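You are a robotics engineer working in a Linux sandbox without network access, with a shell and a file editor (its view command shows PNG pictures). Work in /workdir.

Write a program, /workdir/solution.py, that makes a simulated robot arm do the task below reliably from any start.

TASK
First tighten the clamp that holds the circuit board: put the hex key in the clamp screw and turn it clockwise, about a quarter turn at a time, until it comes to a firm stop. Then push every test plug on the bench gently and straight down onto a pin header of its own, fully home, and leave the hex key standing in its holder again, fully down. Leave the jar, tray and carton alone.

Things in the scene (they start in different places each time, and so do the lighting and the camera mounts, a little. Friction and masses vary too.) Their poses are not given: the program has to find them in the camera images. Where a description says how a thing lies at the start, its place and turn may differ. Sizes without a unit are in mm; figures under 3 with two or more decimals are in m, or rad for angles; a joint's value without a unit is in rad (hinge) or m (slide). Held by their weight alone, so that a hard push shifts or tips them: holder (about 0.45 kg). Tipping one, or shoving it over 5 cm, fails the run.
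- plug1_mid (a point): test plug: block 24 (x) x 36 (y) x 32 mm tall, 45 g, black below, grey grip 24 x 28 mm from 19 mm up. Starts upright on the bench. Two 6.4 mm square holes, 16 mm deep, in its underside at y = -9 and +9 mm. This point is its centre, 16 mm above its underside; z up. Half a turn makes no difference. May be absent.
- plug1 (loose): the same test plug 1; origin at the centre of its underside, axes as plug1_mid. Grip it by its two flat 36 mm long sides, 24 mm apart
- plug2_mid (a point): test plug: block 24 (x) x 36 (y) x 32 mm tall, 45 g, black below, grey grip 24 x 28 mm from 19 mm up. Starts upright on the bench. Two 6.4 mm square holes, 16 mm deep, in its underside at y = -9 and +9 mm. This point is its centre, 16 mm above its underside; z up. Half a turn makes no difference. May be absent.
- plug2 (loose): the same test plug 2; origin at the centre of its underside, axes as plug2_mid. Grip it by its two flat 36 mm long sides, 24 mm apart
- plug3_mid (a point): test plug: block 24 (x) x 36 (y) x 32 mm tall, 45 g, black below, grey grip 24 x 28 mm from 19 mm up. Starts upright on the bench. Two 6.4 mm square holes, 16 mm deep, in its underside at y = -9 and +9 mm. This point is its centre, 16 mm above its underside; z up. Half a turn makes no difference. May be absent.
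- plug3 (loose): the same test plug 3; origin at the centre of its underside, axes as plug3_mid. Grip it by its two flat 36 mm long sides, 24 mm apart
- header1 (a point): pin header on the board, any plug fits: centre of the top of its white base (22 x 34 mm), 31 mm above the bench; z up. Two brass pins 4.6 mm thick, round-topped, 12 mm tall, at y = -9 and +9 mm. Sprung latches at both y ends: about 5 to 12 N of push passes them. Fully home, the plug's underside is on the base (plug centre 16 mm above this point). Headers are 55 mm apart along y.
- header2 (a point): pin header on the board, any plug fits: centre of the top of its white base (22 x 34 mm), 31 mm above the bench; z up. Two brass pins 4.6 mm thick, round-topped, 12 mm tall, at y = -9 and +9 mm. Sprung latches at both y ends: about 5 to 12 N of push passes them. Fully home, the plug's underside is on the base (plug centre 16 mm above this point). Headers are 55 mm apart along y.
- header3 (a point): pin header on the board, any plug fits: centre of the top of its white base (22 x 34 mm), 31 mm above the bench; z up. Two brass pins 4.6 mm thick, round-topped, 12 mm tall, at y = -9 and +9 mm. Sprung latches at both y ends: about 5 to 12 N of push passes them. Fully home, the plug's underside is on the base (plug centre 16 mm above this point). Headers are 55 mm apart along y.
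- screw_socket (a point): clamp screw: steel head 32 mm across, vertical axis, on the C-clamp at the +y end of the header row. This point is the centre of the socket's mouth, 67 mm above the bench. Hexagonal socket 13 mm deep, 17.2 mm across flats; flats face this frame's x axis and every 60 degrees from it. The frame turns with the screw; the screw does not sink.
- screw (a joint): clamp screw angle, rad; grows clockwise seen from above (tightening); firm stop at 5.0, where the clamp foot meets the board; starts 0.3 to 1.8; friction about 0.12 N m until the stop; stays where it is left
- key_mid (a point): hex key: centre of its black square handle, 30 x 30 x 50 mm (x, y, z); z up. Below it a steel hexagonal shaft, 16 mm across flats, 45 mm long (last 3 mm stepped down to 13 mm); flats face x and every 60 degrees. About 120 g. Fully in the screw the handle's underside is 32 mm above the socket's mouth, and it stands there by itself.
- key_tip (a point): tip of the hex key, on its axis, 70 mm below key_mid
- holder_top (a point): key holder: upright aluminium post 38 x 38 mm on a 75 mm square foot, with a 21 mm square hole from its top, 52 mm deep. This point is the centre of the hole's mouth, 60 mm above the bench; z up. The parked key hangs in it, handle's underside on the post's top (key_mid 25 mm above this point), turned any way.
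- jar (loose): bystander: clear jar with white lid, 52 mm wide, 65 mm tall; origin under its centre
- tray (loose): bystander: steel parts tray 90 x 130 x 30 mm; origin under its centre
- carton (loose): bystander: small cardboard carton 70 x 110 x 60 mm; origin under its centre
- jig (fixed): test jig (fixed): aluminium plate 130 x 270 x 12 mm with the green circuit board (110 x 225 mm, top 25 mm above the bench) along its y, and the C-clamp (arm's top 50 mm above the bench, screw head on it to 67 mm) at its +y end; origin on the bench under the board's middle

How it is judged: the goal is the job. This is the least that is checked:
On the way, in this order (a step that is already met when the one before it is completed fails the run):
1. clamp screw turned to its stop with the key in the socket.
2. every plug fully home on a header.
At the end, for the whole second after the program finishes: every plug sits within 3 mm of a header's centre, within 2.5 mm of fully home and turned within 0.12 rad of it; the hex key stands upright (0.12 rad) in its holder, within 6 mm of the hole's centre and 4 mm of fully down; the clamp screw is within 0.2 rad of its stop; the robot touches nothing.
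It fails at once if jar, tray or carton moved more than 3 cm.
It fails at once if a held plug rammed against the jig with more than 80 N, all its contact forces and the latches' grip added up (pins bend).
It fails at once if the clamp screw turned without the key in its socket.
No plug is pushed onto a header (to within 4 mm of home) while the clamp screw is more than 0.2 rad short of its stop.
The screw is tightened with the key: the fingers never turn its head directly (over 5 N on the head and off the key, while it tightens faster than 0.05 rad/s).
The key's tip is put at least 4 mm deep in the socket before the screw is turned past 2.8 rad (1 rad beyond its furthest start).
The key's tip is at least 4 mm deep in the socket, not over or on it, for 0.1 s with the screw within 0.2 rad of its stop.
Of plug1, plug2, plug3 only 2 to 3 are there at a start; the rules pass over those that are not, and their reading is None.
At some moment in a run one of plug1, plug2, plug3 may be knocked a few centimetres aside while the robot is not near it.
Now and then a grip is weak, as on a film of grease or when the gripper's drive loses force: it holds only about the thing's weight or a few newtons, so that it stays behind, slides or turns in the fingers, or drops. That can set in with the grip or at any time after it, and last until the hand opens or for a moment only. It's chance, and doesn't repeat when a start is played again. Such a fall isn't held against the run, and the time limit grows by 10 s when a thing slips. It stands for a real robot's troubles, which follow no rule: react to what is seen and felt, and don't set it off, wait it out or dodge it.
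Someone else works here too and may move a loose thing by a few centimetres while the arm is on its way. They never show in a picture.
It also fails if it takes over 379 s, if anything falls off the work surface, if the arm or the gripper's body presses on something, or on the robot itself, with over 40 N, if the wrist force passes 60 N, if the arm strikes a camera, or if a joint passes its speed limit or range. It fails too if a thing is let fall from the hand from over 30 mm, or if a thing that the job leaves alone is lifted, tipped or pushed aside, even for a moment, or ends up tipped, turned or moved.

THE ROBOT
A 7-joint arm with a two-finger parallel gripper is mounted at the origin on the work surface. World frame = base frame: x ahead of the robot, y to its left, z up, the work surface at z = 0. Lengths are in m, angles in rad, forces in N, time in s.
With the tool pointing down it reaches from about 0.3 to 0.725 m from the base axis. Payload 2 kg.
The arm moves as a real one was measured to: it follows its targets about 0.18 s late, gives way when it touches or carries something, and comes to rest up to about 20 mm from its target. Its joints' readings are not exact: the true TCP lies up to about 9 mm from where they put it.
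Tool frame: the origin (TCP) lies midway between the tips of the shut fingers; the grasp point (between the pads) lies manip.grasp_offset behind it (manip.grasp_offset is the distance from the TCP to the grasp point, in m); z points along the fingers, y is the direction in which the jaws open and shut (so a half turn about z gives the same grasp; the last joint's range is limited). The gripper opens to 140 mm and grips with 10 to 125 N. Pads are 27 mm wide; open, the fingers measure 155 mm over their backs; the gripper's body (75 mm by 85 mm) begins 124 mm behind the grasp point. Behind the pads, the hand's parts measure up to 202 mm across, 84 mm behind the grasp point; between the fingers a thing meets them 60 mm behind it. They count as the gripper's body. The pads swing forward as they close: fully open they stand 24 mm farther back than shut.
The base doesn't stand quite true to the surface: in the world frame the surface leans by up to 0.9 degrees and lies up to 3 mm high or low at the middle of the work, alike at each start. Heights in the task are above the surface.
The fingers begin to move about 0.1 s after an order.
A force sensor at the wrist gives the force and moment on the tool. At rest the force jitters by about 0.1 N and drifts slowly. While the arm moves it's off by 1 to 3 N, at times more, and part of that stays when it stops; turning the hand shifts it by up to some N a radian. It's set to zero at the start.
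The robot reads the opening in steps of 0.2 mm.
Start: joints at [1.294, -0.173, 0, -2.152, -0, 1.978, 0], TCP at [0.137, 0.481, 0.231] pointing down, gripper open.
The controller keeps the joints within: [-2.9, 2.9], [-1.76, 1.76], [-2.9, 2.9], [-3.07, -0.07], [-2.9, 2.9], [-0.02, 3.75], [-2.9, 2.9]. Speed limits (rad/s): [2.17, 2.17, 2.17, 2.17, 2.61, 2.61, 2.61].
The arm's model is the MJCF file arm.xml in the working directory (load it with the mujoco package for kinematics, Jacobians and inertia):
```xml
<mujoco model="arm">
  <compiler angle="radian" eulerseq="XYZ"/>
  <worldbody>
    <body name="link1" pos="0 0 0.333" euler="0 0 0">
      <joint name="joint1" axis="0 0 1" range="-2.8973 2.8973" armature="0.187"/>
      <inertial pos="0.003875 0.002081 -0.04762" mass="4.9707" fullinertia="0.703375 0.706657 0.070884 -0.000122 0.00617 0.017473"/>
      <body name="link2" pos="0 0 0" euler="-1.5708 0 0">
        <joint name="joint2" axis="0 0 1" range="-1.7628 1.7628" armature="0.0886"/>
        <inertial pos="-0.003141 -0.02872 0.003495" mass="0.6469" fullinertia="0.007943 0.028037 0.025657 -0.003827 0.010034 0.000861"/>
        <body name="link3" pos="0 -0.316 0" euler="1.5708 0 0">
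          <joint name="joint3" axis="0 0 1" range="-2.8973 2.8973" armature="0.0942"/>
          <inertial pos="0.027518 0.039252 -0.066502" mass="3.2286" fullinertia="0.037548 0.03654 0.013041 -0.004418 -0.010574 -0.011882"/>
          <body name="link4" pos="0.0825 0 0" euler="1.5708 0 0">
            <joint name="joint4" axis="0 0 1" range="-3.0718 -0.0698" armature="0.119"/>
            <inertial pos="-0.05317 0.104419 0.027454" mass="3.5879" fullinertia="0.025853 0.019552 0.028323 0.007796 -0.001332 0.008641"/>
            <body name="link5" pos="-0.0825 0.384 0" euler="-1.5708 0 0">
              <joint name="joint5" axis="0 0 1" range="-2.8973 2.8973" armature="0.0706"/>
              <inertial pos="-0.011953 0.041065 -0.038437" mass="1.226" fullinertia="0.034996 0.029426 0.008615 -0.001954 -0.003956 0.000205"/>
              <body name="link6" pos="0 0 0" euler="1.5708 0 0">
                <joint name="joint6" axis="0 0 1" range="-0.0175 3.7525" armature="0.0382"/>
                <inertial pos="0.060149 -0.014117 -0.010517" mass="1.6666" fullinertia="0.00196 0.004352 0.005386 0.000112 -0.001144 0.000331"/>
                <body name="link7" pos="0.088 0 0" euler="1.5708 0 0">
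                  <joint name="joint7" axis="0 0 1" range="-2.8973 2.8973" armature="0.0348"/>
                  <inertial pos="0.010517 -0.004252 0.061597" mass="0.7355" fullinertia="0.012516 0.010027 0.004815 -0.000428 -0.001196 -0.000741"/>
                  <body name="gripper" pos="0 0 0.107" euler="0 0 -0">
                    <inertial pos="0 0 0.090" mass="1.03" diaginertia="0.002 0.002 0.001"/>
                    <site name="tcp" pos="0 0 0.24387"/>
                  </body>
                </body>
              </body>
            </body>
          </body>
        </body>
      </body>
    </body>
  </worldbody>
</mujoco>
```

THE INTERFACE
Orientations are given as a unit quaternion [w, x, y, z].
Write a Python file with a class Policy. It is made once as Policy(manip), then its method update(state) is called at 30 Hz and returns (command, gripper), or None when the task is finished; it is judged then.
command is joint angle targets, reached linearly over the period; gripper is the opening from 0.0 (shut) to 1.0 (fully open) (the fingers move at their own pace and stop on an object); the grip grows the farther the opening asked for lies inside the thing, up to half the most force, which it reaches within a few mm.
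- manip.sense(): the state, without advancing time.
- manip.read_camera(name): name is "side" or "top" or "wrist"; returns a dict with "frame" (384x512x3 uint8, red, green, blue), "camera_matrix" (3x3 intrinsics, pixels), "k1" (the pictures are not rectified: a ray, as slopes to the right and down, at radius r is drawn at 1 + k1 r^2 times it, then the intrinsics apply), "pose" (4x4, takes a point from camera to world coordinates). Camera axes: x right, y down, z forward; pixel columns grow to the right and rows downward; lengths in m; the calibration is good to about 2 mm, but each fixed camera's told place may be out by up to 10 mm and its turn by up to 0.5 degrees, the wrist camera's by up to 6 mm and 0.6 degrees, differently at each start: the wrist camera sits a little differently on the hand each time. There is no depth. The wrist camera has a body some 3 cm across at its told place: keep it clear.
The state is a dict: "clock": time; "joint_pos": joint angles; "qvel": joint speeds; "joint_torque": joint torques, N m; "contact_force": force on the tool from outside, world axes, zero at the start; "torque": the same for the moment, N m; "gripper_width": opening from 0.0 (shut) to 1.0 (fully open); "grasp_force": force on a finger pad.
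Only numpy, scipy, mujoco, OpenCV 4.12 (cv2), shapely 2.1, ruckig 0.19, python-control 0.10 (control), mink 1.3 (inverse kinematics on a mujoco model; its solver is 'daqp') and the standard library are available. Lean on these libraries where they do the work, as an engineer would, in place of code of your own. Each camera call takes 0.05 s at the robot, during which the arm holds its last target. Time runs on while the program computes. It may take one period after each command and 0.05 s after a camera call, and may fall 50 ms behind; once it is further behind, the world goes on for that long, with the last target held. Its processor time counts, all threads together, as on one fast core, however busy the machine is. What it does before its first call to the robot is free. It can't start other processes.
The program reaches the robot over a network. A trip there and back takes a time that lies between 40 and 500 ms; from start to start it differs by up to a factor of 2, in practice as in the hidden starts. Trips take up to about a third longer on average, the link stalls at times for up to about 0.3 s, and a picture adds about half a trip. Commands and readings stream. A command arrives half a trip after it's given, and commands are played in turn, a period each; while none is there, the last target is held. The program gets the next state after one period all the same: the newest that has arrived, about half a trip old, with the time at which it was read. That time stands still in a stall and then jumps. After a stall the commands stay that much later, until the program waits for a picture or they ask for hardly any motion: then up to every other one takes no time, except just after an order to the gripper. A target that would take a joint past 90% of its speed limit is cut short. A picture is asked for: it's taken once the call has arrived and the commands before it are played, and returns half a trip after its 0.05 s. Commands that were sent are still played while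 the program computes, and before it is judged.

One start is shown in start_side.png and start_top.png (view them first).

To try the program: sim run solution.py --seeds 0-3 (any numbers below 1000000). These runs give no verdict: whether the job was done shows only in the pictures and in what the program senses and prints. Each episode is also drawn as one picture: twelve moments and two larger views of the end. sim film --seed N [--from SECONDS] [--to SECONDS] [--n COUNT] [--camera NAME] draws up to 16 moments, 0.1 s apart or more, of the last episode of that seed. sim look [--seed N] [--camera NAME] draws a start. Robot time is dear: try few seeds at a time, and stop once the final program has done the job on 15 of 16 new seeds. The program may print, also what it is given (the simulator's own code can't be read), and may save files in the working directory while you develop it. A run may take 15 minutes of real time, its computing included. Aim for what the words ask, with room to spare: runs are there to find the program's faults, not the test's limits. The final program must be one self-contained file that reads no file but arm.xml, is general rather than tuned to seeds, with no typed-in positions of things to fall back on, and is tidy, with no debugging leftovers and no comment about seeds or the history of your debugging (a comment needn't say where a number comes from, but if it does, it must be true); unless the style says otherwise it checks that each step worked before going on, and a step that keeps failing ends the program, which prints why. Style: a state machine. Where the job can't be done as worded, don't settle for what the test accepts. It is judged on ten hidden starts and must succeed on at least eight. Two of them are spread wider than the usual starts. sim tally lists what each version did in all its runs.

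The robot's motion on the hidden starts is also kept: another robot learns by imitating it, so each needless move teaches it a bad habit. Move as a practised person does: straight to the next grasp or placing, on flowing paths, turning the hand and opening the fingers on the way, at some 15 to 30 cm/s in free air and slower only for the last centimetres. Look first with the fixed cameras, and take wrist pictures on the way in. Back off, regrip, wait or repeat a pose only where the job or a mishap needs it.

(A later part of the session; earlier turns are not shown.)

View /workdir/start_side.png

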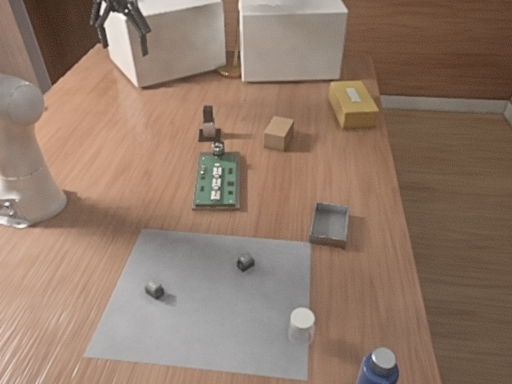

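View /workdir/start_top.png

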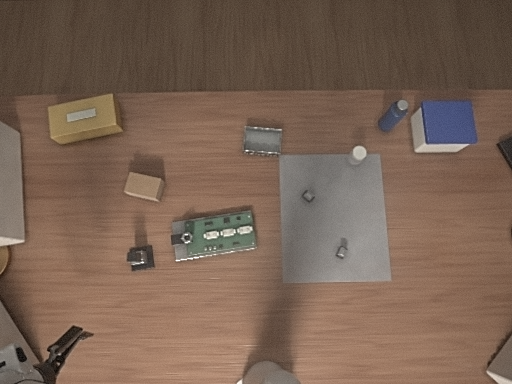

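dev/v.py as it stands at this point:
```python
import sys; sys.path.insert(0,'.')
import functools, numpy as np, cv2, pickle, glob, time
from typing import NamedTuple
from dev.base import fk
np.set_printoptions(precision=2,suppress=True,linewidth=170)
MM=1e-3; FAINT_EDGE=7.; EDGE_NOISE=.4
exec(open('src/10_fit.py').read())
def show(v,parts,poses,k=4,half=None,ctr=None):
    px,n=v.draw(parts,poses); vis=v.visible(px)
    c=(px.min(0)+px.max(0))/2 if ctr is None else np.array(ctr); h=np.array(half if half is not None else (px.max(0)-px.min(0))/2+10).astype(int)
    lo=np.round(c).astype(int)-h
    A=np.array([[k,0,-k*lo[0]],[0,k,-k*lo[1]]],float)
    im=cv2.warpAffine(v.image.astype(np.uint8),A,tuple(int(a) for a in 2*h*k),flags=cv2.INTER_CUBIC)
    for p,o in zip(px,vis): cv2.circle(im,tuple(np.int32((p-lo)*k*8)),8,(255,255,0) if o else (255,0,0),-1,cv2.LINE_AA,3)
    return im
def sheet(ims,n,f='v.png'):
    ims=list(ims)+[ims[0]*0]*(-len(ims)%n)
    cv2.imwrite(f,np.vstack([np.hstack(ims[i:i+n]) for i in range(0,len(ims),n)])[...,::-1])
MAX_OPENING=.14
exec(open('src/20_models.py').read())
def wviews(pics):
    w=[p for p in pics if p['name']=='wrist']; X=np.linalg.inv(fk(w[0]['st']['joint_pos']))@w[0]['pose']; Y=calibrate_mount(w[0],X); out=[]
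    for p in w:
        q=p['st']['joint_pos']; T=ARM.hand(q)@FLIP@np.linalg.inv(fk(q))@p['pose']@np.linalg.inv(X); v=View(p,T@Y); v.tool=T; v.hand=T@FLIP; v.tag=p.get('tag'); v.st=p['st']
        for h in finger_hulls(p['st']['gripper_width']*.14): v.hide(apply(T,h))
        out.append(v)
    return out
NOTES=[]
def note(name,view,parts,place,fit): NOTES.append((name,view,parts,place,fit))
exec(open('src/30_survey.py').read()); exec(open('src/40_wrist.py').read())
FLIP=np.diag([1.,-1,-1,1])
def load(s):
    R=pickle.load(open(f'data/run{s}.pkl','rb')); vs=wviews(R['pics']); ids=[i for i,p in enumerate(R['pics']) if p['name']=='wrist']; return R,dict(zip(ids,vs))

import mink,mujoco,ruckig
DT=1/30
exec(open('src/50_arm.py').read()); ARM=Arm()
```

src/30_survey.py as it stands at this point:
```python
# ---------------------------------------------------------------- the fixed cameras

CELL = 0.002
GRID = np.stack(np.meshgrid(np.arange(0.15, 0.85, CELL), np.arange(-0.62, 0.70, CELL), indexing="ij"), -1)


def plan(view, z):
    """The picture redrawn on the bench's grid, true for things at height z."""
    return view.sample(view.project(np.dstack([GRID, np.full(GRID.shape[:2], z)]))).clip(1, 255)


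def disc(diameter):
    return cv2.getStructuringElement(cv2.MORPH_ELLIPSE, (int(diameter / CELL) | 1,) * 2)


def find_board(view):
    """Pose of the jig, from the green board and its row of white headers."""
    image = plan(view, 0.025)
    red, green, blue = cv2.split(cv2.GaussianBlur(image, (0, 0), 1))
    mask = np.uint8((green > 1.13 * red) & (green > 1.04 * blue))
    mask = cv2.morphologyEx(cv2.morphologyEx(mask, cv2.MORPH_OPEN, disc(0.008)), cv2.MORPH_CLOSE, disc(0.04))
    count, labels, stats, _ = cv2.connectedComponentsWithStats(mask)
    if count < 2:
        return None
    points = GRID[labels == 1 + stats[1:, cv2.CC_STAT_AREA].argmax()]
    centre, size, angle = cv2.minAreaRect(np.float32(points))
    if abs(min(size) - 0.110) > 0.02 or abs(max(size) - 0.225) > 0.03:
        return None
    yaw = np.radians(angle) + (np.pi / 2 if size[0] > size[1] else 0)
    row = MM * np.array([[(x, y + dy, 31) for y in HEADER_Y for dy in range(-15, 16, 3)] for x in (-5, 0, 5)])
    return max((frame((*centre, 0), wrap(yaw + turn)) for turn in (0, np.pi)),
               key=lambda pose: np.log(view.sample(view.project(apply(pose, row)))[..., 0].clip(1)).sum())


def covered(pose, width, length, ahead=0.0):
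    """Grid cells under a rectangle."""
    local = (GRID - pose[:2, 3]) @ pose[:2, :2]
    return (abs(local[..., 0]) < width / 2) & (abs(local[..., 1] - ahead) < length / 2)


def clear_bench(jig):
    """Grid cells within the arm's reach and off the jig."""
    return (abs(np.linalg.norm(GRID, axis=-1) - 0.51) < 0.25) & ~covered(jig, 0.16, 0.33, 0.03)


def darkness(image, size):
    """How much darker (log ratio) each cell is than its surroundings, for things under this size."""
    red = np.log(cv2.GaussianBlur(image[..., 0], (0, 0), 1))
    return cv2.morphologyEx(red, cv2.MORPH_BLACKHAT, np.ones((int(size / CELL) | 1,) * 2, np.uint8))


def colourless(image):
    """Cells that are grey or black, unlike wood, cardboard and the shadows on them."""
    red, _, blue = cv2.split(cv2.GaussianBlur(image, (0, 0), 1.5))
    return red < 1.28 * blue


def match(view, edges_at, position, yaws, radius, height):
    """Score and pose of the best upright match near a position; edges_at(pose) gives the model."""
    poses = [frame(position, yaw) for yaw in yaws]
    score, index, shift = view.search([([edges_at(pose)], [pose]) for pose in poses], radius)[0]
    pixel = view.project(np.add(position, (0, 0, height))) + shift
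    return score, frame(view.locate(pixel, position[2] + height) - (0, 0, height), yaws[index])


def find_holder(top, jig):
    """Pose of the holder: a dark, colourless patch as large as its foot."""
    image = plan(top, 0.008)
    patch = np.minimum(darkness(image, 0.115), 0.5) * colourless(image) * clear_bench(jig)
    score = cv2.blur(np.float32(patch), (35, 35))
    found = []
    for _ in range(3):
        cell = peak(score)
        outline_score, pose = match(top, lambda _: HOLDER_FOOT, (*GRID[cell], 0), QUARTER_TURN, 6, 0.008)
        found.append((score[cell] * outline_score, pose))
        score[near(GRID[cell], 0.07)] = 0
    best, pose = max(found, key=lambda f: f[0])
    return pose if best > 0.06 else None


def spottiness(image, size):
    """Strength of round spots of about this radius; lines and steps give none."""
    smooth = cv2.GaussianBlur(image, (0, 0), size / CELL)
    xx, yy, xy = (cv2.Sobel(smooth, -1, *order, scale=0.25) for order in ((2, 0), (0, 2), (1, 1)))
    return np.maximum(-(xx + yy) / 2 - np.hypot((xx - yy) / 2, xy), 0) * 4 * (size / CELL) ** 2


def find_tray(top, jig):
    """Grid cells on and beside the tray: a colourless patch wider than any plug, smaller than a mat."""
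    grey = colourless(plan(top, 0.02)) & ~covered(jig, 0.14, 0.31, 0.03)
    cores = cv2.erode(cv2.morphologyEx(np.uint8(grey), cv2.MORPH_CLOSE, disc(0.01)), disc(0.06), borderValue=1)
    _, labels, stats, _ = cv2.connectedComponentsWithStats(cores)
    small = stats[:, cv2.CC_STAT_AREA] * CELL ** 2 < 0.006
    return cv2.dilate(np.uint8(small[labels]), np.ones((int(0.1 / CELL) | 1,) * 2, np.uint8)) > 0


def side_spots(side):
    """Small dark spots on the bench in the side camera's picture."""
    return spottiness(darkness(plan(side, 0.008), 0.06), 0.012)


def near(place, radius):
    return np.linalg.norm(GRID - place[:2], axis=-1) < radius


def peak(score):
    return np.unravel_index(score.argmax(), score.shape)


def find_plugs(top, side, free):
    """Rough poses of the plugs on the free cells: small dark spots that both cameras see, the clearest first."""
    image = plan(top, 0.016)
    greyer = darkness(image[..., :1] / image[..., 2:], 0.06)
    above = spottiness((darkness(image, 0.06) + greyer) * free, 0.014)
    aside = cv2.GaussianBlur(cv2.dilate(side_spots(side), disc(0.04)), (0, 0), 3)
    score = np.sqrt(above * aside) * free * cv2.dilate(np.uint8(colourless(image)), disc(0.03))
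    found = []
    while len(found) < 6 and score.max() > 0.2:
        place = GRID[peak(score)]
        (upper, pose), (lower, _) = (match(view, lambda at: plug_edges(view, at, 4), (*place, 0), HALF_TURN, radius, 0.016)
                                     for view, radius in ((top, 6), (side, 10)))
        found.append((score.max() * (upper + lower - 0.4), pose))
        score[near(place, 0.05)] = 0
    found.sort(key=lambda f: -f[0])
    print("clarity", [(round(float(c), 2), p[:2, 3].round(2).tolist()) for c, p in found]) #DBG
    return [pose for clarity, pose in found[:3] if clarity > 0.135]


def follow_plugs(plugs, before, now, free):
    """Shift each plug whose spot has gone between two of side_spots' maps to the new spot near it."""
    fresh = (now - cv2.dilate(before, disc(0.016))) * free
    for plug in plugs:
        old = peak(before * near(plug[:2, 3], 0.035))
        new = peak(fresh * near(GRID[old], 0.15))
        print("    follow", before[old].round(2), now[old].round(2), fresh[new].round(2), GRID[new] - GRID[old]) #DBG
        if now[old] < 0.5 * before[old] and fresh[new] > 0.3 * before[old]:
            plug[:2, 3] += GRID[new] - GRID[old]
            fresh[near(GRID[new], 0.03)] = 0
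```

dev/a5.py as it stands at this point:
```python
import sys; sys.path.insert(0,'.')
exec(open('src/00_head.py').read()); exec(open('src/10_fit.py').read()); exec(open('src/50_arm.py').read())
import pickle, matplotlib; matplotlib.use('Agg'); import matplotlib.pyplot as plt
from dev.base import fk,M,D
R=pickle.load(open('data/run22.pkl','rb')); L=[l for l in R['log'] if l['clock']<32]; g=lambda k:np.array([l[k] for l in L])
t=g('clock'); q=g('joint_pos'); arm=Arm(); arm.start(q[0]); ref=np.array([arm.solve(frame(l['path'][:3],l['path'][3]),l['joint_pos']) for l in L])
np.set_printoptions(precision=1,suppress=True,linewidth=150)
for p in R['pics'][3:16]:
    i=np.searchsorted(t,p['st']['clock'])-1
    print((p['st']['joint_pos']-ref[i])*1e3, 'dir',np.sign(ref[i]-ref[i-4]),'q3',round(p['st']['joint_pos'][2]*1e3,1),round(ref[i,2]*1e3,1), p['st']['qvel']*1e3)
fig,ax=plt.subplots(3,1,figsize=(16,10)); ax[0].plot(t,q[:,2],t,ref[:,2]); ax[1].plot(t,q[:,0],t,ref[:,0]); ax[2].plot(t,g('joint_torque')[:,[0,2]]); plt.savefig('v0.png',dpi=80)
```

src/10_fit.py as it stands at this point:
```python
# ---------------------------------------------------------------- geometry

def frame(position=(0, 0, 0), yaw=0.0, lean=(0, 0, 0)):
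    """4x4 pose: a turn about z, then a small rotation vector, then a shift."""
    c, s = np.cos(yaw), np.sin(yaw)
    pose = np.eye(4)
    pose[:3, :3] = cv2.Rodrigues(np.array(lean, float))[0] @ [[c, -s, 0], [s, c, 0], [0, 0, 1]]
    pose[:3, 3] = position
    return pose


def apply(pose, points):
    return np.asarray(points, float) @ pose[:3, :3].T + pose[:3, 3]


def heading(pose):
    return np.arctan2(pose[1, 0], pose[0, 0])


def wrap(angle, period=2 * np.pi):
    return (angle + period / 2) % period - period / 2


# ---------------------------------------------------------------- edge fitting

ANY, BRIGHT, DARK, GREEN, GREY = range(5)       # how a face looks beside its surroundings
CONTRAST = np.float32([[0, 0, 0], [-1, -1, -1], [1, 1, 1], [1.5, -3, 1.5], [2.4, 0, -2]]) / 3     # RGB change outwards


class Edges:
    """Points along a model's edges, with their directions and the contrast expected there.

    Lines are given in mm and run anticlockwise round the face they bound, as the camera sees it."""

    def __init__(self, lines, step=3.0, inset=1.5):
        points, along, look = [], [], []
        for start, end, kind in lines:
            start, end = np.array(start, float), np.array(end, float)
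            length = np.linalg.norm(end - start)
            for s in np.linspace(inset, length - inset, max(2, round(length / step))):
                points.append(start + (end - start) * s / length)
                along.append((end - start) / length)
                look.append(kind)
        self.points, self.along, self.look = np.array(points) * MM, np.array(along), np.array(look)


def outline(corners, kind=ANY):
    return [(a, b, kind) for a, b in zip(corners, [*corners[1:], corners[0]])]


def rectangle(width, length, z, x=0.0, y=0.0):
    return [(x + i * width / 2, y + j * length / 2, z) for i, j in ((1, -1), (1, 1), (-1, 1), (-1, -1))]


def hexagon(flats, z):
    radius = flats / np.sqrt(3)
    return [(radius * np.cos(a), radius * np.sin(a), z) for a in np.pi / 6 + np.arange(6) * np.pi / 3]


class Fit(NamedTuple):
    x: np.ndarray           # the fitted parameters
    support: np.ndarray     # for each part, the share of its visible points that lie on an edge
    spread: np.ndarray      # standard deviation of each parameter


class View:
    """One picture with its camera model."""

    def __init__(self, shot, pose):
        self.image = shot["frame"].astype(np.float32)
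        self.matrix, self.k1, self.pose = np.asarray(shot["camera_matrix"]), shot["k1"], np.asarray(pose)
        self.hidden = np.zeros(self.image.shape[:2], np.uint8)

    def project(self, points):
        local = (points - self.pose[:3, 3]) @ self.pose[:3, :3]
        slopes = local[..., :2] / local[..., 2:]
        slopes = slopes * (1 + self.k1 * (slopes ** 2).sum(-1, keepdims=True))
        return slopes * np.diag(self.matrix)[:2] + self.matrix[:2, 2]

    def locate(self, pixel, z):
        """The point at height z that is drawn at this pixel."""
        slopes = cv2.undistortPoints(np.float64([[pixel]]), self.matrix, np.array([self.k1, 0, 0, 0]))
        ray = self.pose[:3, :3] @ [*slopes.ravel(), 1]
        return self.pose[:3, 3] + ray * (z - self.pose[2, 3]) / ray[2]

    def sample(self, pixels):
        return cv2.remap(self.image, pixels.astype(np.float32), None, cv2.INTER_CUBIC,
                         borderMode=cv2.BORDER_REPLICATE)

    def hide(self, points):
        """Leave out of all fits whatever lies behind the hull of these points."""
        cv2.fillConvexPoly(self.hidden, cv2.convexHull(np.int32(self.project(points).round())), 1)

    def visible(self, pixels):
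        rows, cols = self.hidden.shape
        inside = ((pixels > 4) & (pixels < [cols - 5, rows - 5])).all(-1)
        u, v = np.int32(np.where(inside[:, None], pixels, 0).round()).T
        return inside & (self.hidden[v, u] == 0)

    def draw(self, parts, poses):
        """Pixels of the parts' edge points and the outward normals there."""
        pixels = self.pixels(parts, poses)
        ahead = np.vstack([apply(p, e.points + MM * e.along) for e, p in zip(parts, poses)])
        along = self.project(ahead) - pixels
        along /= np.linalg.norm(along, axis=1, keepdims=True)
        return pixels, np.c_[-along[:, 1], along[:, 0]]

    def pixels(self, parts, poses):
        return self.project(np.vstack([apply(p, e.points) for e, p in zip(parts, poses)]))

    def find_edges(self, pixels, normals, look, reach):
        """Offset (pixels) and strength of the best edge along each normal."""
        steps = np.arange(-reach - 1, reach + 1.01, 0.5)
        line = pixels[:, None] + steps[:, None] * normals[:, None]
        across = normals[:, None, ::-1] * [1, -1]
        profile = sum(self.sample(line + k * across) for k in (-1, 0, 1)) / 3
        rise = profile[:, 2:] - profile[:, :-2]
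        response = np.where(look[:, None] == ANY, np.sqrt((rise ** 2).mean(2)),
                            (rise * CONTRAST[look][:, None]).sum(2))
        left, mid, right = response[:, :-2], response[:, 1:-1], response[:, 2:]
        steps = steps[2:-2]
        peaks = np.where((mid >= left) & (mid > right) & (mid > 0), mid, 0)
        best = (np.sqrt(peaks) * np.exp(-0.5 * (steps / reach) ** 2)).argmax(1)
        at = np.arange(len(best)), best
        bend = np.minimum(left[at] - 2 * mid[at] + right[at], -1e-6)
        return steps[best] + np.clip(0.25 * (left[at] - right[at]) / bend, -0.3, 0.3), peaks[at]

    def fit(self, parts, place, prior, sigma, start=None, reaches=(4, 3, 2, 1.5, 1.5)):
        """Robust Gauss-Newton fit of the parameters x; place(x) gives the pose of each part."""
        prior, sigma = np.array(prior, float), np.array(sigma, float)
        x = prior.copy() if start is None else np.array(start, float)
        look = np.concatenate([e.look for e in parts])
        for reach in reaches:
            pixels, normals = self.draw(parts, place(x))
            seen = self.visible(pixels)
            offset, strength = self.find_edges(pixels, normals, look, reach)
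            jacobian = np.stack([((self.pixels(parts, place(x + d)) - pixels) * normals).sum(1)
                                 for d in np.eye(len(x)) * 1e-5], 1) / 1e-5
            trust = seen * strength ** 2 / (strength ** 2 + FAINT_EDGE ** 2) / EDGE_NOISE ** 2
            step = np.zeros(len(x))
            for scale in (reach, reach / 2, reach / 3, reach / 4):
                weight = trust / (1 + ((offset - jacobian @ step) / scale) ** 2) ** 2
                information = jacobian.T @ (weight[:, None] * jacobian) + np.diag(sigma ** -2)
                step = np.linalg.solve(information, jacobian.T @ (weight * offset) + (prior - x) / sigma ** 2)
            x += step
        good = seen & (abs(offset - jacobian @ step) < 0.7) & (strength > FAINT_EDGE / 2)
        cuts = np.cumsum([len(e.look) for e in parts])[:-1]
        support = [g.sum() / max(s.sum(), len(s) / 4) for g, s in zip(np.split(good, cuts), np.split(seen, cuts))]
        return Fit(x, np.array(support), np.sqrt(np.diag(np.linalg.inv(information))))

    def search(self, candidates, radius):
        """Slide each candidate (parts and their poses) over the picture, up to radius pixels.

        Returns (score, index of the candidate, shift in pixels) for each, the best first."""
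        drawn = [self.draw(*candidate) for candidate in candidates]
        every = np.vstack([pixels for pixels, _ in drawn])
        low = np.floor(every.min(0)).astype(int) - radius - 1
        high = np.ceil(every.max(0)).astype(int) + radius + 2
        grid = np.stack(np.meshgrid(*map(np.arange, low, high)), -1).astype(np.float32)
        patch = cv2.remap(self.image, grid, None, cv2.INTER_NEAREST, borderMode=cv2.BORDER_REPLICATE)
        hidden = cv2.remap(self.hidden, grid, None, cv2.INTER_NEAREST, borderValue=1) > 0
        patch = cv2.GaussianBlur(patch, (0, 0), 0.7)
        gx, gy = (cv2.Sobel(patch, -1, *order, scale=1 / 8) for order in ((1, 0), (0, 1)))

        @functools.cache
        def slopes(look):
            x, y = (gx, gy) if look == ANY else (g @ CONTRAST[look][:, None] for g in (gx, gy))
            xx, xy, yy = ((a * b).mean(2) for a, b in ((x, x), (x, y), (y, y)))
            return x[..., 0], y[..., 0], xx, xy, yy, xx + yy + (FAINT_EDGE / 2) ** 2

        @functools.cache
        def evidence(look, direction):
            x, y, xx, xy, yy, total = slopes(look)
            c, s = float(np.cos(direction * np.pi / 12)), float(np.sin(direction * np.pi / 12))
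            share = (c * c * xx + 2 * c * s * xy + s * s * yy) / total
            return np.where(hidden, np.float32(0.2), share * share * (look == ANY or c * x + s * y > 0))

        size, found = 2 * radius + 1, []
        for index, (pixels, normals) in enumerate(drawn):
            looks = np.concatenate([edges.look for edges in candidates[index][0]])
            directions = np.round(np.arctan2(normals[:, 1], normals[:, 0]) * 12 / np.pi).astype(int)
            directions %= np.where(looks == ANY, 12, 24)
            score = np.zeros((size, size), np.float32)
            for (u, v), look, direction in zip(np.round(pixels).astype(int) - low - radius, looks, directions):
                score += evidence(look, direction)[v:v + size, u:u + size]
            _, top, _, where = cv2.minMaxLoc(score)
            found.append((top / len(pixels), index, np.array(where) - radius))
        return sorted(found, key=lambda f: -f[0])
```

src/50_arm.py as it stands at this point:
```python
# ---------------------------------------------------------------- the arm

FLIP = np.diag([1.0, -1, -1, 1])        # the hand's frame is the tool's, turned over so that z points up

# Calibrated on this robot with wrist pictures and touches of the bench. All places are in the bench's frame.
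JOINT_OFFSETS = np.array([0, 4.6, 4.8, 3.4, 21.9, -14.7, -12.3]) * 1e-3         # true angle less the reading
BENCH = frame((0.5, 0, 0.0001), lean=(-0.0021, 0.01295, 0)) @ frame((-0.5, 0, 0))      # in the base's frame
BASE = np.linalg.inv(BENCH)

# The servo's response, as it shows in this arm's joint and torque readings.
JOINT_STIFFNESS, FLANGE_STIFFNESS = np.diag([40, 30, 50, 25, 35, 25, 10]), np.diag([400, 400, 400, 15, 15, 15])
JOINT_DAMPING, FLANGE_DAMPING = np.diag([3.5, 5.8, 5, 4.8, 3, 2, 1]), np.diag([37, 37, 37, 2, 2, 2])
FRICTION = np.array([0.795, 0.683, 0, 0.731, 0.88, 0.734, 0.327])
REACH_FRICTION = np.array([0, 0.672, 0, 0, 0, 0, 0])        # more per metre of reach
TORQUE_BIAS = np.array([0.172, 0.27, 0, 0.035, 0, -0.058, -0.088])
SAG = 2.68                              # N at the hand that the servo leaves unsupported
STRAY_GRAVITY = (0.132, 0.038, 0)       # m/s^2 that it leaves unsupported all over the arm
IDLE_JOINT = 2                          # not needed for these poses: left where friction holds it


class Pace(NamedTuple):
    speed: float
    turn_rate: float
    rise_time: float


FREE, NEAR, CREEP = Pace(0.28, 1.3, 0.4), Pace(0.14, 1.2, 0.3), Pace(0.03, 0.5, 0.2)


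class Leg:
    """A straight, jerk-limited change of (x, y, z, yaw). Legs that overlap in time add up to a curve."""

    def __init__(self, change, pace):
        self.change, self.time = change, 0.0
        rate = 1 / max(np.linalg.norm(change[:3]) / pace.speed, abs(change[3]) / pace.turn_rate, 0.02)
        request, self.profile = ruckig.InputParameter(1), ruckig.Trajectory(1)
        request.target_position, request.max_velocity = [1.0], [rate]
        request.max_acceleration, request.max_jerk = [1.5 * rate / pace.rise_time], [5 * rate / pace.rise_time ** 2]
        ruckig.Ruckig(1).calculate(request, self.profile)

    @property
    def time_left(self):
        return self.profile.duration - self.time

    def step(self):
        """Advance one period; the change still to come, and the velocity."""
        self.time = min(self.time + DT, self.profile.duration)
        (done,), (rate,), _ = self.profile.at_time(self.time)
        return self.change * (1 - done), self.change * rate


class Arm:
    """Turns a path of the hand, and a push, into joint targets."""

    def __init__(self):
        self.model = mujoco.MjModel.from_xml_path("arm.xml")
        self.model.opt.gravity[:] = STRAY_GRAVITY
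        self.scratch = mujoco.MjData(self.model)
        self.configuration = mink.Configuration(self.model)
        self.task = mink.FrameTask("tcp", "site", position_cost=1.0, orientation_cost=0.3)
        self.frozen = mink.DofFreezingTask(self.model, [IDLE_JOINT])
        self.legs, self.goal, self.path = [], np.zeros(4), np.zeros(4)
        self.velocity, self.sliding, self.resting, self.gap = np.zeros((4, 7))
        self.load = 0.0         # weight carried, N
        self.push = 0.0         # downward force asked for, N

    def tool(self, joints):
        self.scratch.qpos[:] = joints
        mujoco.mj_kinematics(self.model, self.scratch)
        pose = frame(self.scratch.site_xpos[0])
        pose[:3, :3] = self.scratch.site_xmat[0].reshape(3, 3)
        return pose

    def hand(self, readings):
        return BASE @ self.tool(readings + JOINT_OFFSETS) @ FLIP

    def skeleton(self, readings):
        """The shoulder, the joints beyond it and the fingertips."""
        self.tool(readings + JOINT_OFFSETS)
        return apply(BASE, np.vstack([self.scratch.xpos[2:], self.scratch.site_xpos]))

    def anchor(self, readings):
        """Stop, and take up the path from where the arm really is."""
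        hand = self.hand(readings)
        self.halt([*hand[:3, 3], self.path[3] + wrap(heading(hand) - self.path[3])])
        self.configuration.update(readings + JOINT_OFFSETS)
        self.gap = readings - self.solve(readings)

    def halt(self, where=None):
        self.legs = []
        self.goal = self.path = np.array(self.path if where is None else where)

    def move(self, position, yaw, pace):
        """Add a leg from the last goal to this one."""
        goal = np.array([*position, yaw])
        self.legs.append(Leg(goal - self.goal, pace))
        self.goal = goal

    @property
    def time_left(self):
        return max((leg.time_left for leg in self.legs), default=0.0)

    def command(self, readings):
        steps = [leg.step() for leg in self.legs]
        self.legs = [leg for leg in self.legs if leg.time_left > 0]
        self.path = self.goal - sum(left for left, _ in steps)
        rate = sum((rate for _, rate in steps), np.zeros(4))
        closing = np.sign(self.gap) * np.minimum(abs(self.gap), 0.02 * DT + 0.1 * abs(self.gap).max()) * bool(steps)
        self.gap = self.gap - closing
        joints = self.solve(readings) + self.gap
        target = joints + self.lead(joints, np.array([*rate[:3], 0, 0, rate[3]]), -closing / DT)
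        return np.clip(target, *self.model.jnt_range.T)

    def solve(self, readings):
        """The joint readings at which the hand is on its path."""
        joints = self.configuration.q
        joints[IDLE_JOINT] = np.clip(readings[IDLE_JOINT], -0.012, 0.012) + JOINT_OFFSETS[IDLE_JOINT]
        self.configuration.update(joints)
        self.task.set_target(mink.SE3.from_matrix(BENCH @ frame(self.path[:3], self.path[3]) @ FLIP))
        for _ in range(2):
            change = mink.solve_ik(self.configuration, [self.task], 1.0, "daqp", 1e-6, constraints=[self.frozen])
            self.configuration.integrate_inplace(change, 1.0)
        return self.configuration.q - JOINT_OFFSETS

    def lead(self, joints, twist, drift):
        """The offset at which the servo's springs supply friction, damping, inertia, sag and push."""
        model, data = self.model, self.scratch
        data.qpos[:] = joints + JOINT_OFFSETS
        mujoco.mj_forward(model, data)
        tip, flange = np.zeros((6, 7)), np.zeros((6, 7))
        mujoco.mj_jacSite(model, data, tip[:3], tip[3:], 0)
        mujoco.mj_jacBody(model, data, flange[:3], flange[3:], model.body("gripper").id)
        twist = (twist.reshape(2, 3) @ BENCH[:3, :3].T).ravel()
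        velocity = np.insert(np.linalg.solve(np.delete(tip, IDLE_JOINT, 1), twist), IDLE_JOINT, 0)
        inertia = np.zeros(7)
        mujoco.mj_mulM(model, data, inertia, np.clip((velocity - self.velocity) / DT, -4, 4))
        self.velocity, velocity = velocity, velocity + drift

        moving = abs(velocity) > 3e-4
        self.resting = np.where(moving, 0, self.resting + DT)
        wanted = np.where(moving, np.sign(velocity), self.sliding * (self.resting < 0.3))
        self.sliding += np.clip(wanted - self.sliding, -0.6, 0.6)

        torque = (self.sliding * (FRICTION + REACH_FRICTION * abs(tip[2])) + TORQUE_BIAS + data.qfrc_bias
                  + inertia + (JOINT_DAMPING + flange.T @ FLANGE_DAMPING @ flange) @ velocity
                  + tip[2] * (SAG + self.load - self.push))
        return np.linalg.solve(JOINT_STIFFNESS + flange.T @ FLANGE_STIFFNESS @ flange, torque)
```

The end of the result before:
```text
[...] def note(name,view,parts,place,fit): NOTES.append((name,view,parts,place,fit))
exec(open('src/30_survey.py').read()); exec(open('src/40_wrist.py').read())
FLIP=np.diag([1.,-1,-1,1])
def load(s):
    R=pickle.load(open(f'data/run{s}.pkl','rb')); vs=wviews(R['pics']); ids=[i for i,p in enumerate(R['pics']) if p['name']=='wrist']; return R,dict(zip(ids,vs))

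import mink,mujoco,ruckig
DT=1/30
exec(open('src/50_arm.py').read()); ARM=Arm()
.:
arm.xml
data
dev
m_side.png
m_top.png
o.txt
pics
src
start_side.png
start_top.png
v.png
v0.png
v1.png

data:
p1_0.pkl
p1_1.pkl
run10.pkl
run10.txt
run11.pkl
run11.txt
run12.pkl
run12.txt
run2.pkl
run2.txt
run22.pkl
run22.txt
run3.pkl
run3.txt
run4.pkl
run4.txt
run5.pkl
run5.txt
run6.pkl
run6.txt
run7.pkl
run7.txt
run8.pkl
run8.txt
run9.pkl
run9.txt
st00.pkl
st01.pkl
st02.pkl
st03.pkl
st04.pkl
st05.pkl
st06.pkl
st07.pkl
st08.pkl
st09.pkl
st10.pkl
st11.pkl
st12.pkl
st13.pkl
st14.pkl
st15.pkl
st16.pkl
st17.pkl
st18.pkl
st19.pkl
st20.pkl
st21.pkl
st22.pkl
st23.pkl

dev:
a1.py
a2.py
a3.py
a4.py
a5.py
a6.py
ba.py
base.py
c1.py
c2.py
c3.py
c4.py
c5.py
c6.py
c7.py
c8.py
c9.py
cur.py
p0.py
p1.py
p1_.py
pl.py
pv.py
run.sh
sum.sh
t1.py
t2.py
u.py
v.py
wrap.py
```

```bash
cd /workdir; python - <<'P'
import re
s=open('src/30_survey.py').read()
s=s.replace('''cv2.dilate(np.uint8(small[labels]), np.ones((int(0.1 / CELL) | 1,) * 2, np.uint8)) > 0''','''cv2.dilate(np.uint8(small[labels]), disc(0.1)) > 0''')
a=s.index('    found.sort(key=lambda f: -f[0])\n    print("clarity"')
s=s[:a]+'''    found.sort(key=lambda f: -f[0])
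    print("clarity", [(round(float(c), 2), p[:2, 3].round(2).tolist()) for c, p in found]) #DBG
    plugs = []
    for clarity, pose in found:
        if clarity > 0.15 and all(apart(pose, plug) > 0.035 for plug in plugs):
            plugs.append(pose)
    return plugs


def follow_plugs(plugs, before, now, free):
    """The plugs' poses now: one whose spot has gone, between two of side_spots' maps, is at the new spot near it."""
    fresh = (now - cv2.dilate(before, disc(0.016))) * free
    poses = [plug.copy() for plug in plugs]
    for pose in poses:
        old = peak(before * near(pose[:2, 3], 0.035))
        new = peak(fresh * near(GRID[old], 0.15))
        print("    follow", before[old].round(2), now[old].round(2), fresh[new].round(2), GRID[new] - GRID[old]) #DBG
        if now[old] < 0.5 * before[old] and fresh[new] > 0.3 * before[old]:
            pose[:2, 3] += GRID[new] - GRID[old]
            fresh[near(GRID[new], 0.03)] = 0
    return poses


'''
open('src/30_survey.py','w').write(s)
s=open('src/10_fit.py').read()
s=s.replace('''def wrap(angle''','''def apart(pose, other):
    return np.linalg.norm(pose[:2, 3] - other[:2, 3])


def wrap(angle''')
open('src/10_fit.py','w').write(s)
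s=open('src/50_arm.py').read()
a=s.index('    def skeleton'); b=s.index('    def anchor')
open('src/50_arm.py','w').write(s[:a]+s[b:])
P
python -m dev.c4
```

View /workdir/v.png

View /workdir/start_side.png

```text
0 clarity [(0.83, [0.3, -0.37]), (0.35, [0.65, -0.28])]
1 clarity [(0.48, [0.61, -0.12]), (0.33, [0.52, -0.39]), (0.18, [0.61, -0.11]), (0.11, [0.68, -0.05])]
2 clarity [(0.44, [0.51, -0.34]), (0.39, [0.38, -0.22])]
3 clarity [(0.39, [0.46, -0.03]), (0.36, [0.56, -0.19])]
4 clarity [(0.28, [0.47, -0.33]), (0.23, [0.48, -0.22]), (0.23, [0.55, -0.25])]
5 clarity [(0.57, [0.47, -0.21]), (0.46, [0.47, -0.08])]
6 clarity [(0.49, [0.53, -0.21]), (0.4, [0.43, -0.35])]
7 clarity [(0.52, [0.33, -0.34]), (0.48, [0.62, -0.08])]
8 clarity [(0.34, [0.48, -0.22]), (0.27, [0.58, -0.19])]
9 clarity [(0.43, [0.5, -0.19]), (0.4, [0.45, -0.27]), (0.36, [0.66, -0.16])]
10 clarity [(0.27, [0.41, -0.09]), (0.24, [0.56, -0.11]), (0.22, [0.49, -0.2])]
11 clarity [(0.34, [0.55, -0.22]), (0.32, [0.35, -0.24])]
12 clarity [(0.59, [0.37, -0.21]), (0.56, [0.55, -0.28]), (0.52, [0.6, -0.13])]
13 clarity [(0.58, [0.31, -0.3]), (0.49, [0.54, -0.05]), (0.41, [0.53, -0.19])]
14 clarity [(0.61, [0.38, -0.22]), (0.37, [0.47, -0.23])]
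15 clarity [(0.51, [0.67, -0.22]), (0.51, [0.53, -0.1]), (0.09, [0.68, -0.23])]
16 clarity [(0.42, [0.38, -0.34]), (0.33, [0.63, -0.3]), (0.14, [0.63, -0.3])]
17 clarity [(0.51, [0.45, -0.3]), (0.47, [0.35, -0.23])]
18 clarity [(0.54, [0.37, -0.33]), (0.46, [0.39, -0.22])]
19 clarity [(0.75, [0.31, -0.3]), (0.4, [0.64, -0.28])]
20 clarity [(0.54, [0.37, -0.36]), (0.53, [0.42, -0.21]), (0.12, [0.16, 0.59])]
21 clarity [(0.39, [0.46, -0.34]), (0.37, [0.5, -0.26]), (0.22, [0.55, -0.11])]
22 clarity [(0.45, [0.52, -0.04]), (0.41, [0.53, -0.23]), (0.39, [0.61, -0.19])]
23 clarity [(0.55, [0.38, -0.21]), (0.5, [0.5, -0.19]), (0.5, [0.46, -0.35])]
0.36605095863342285
```

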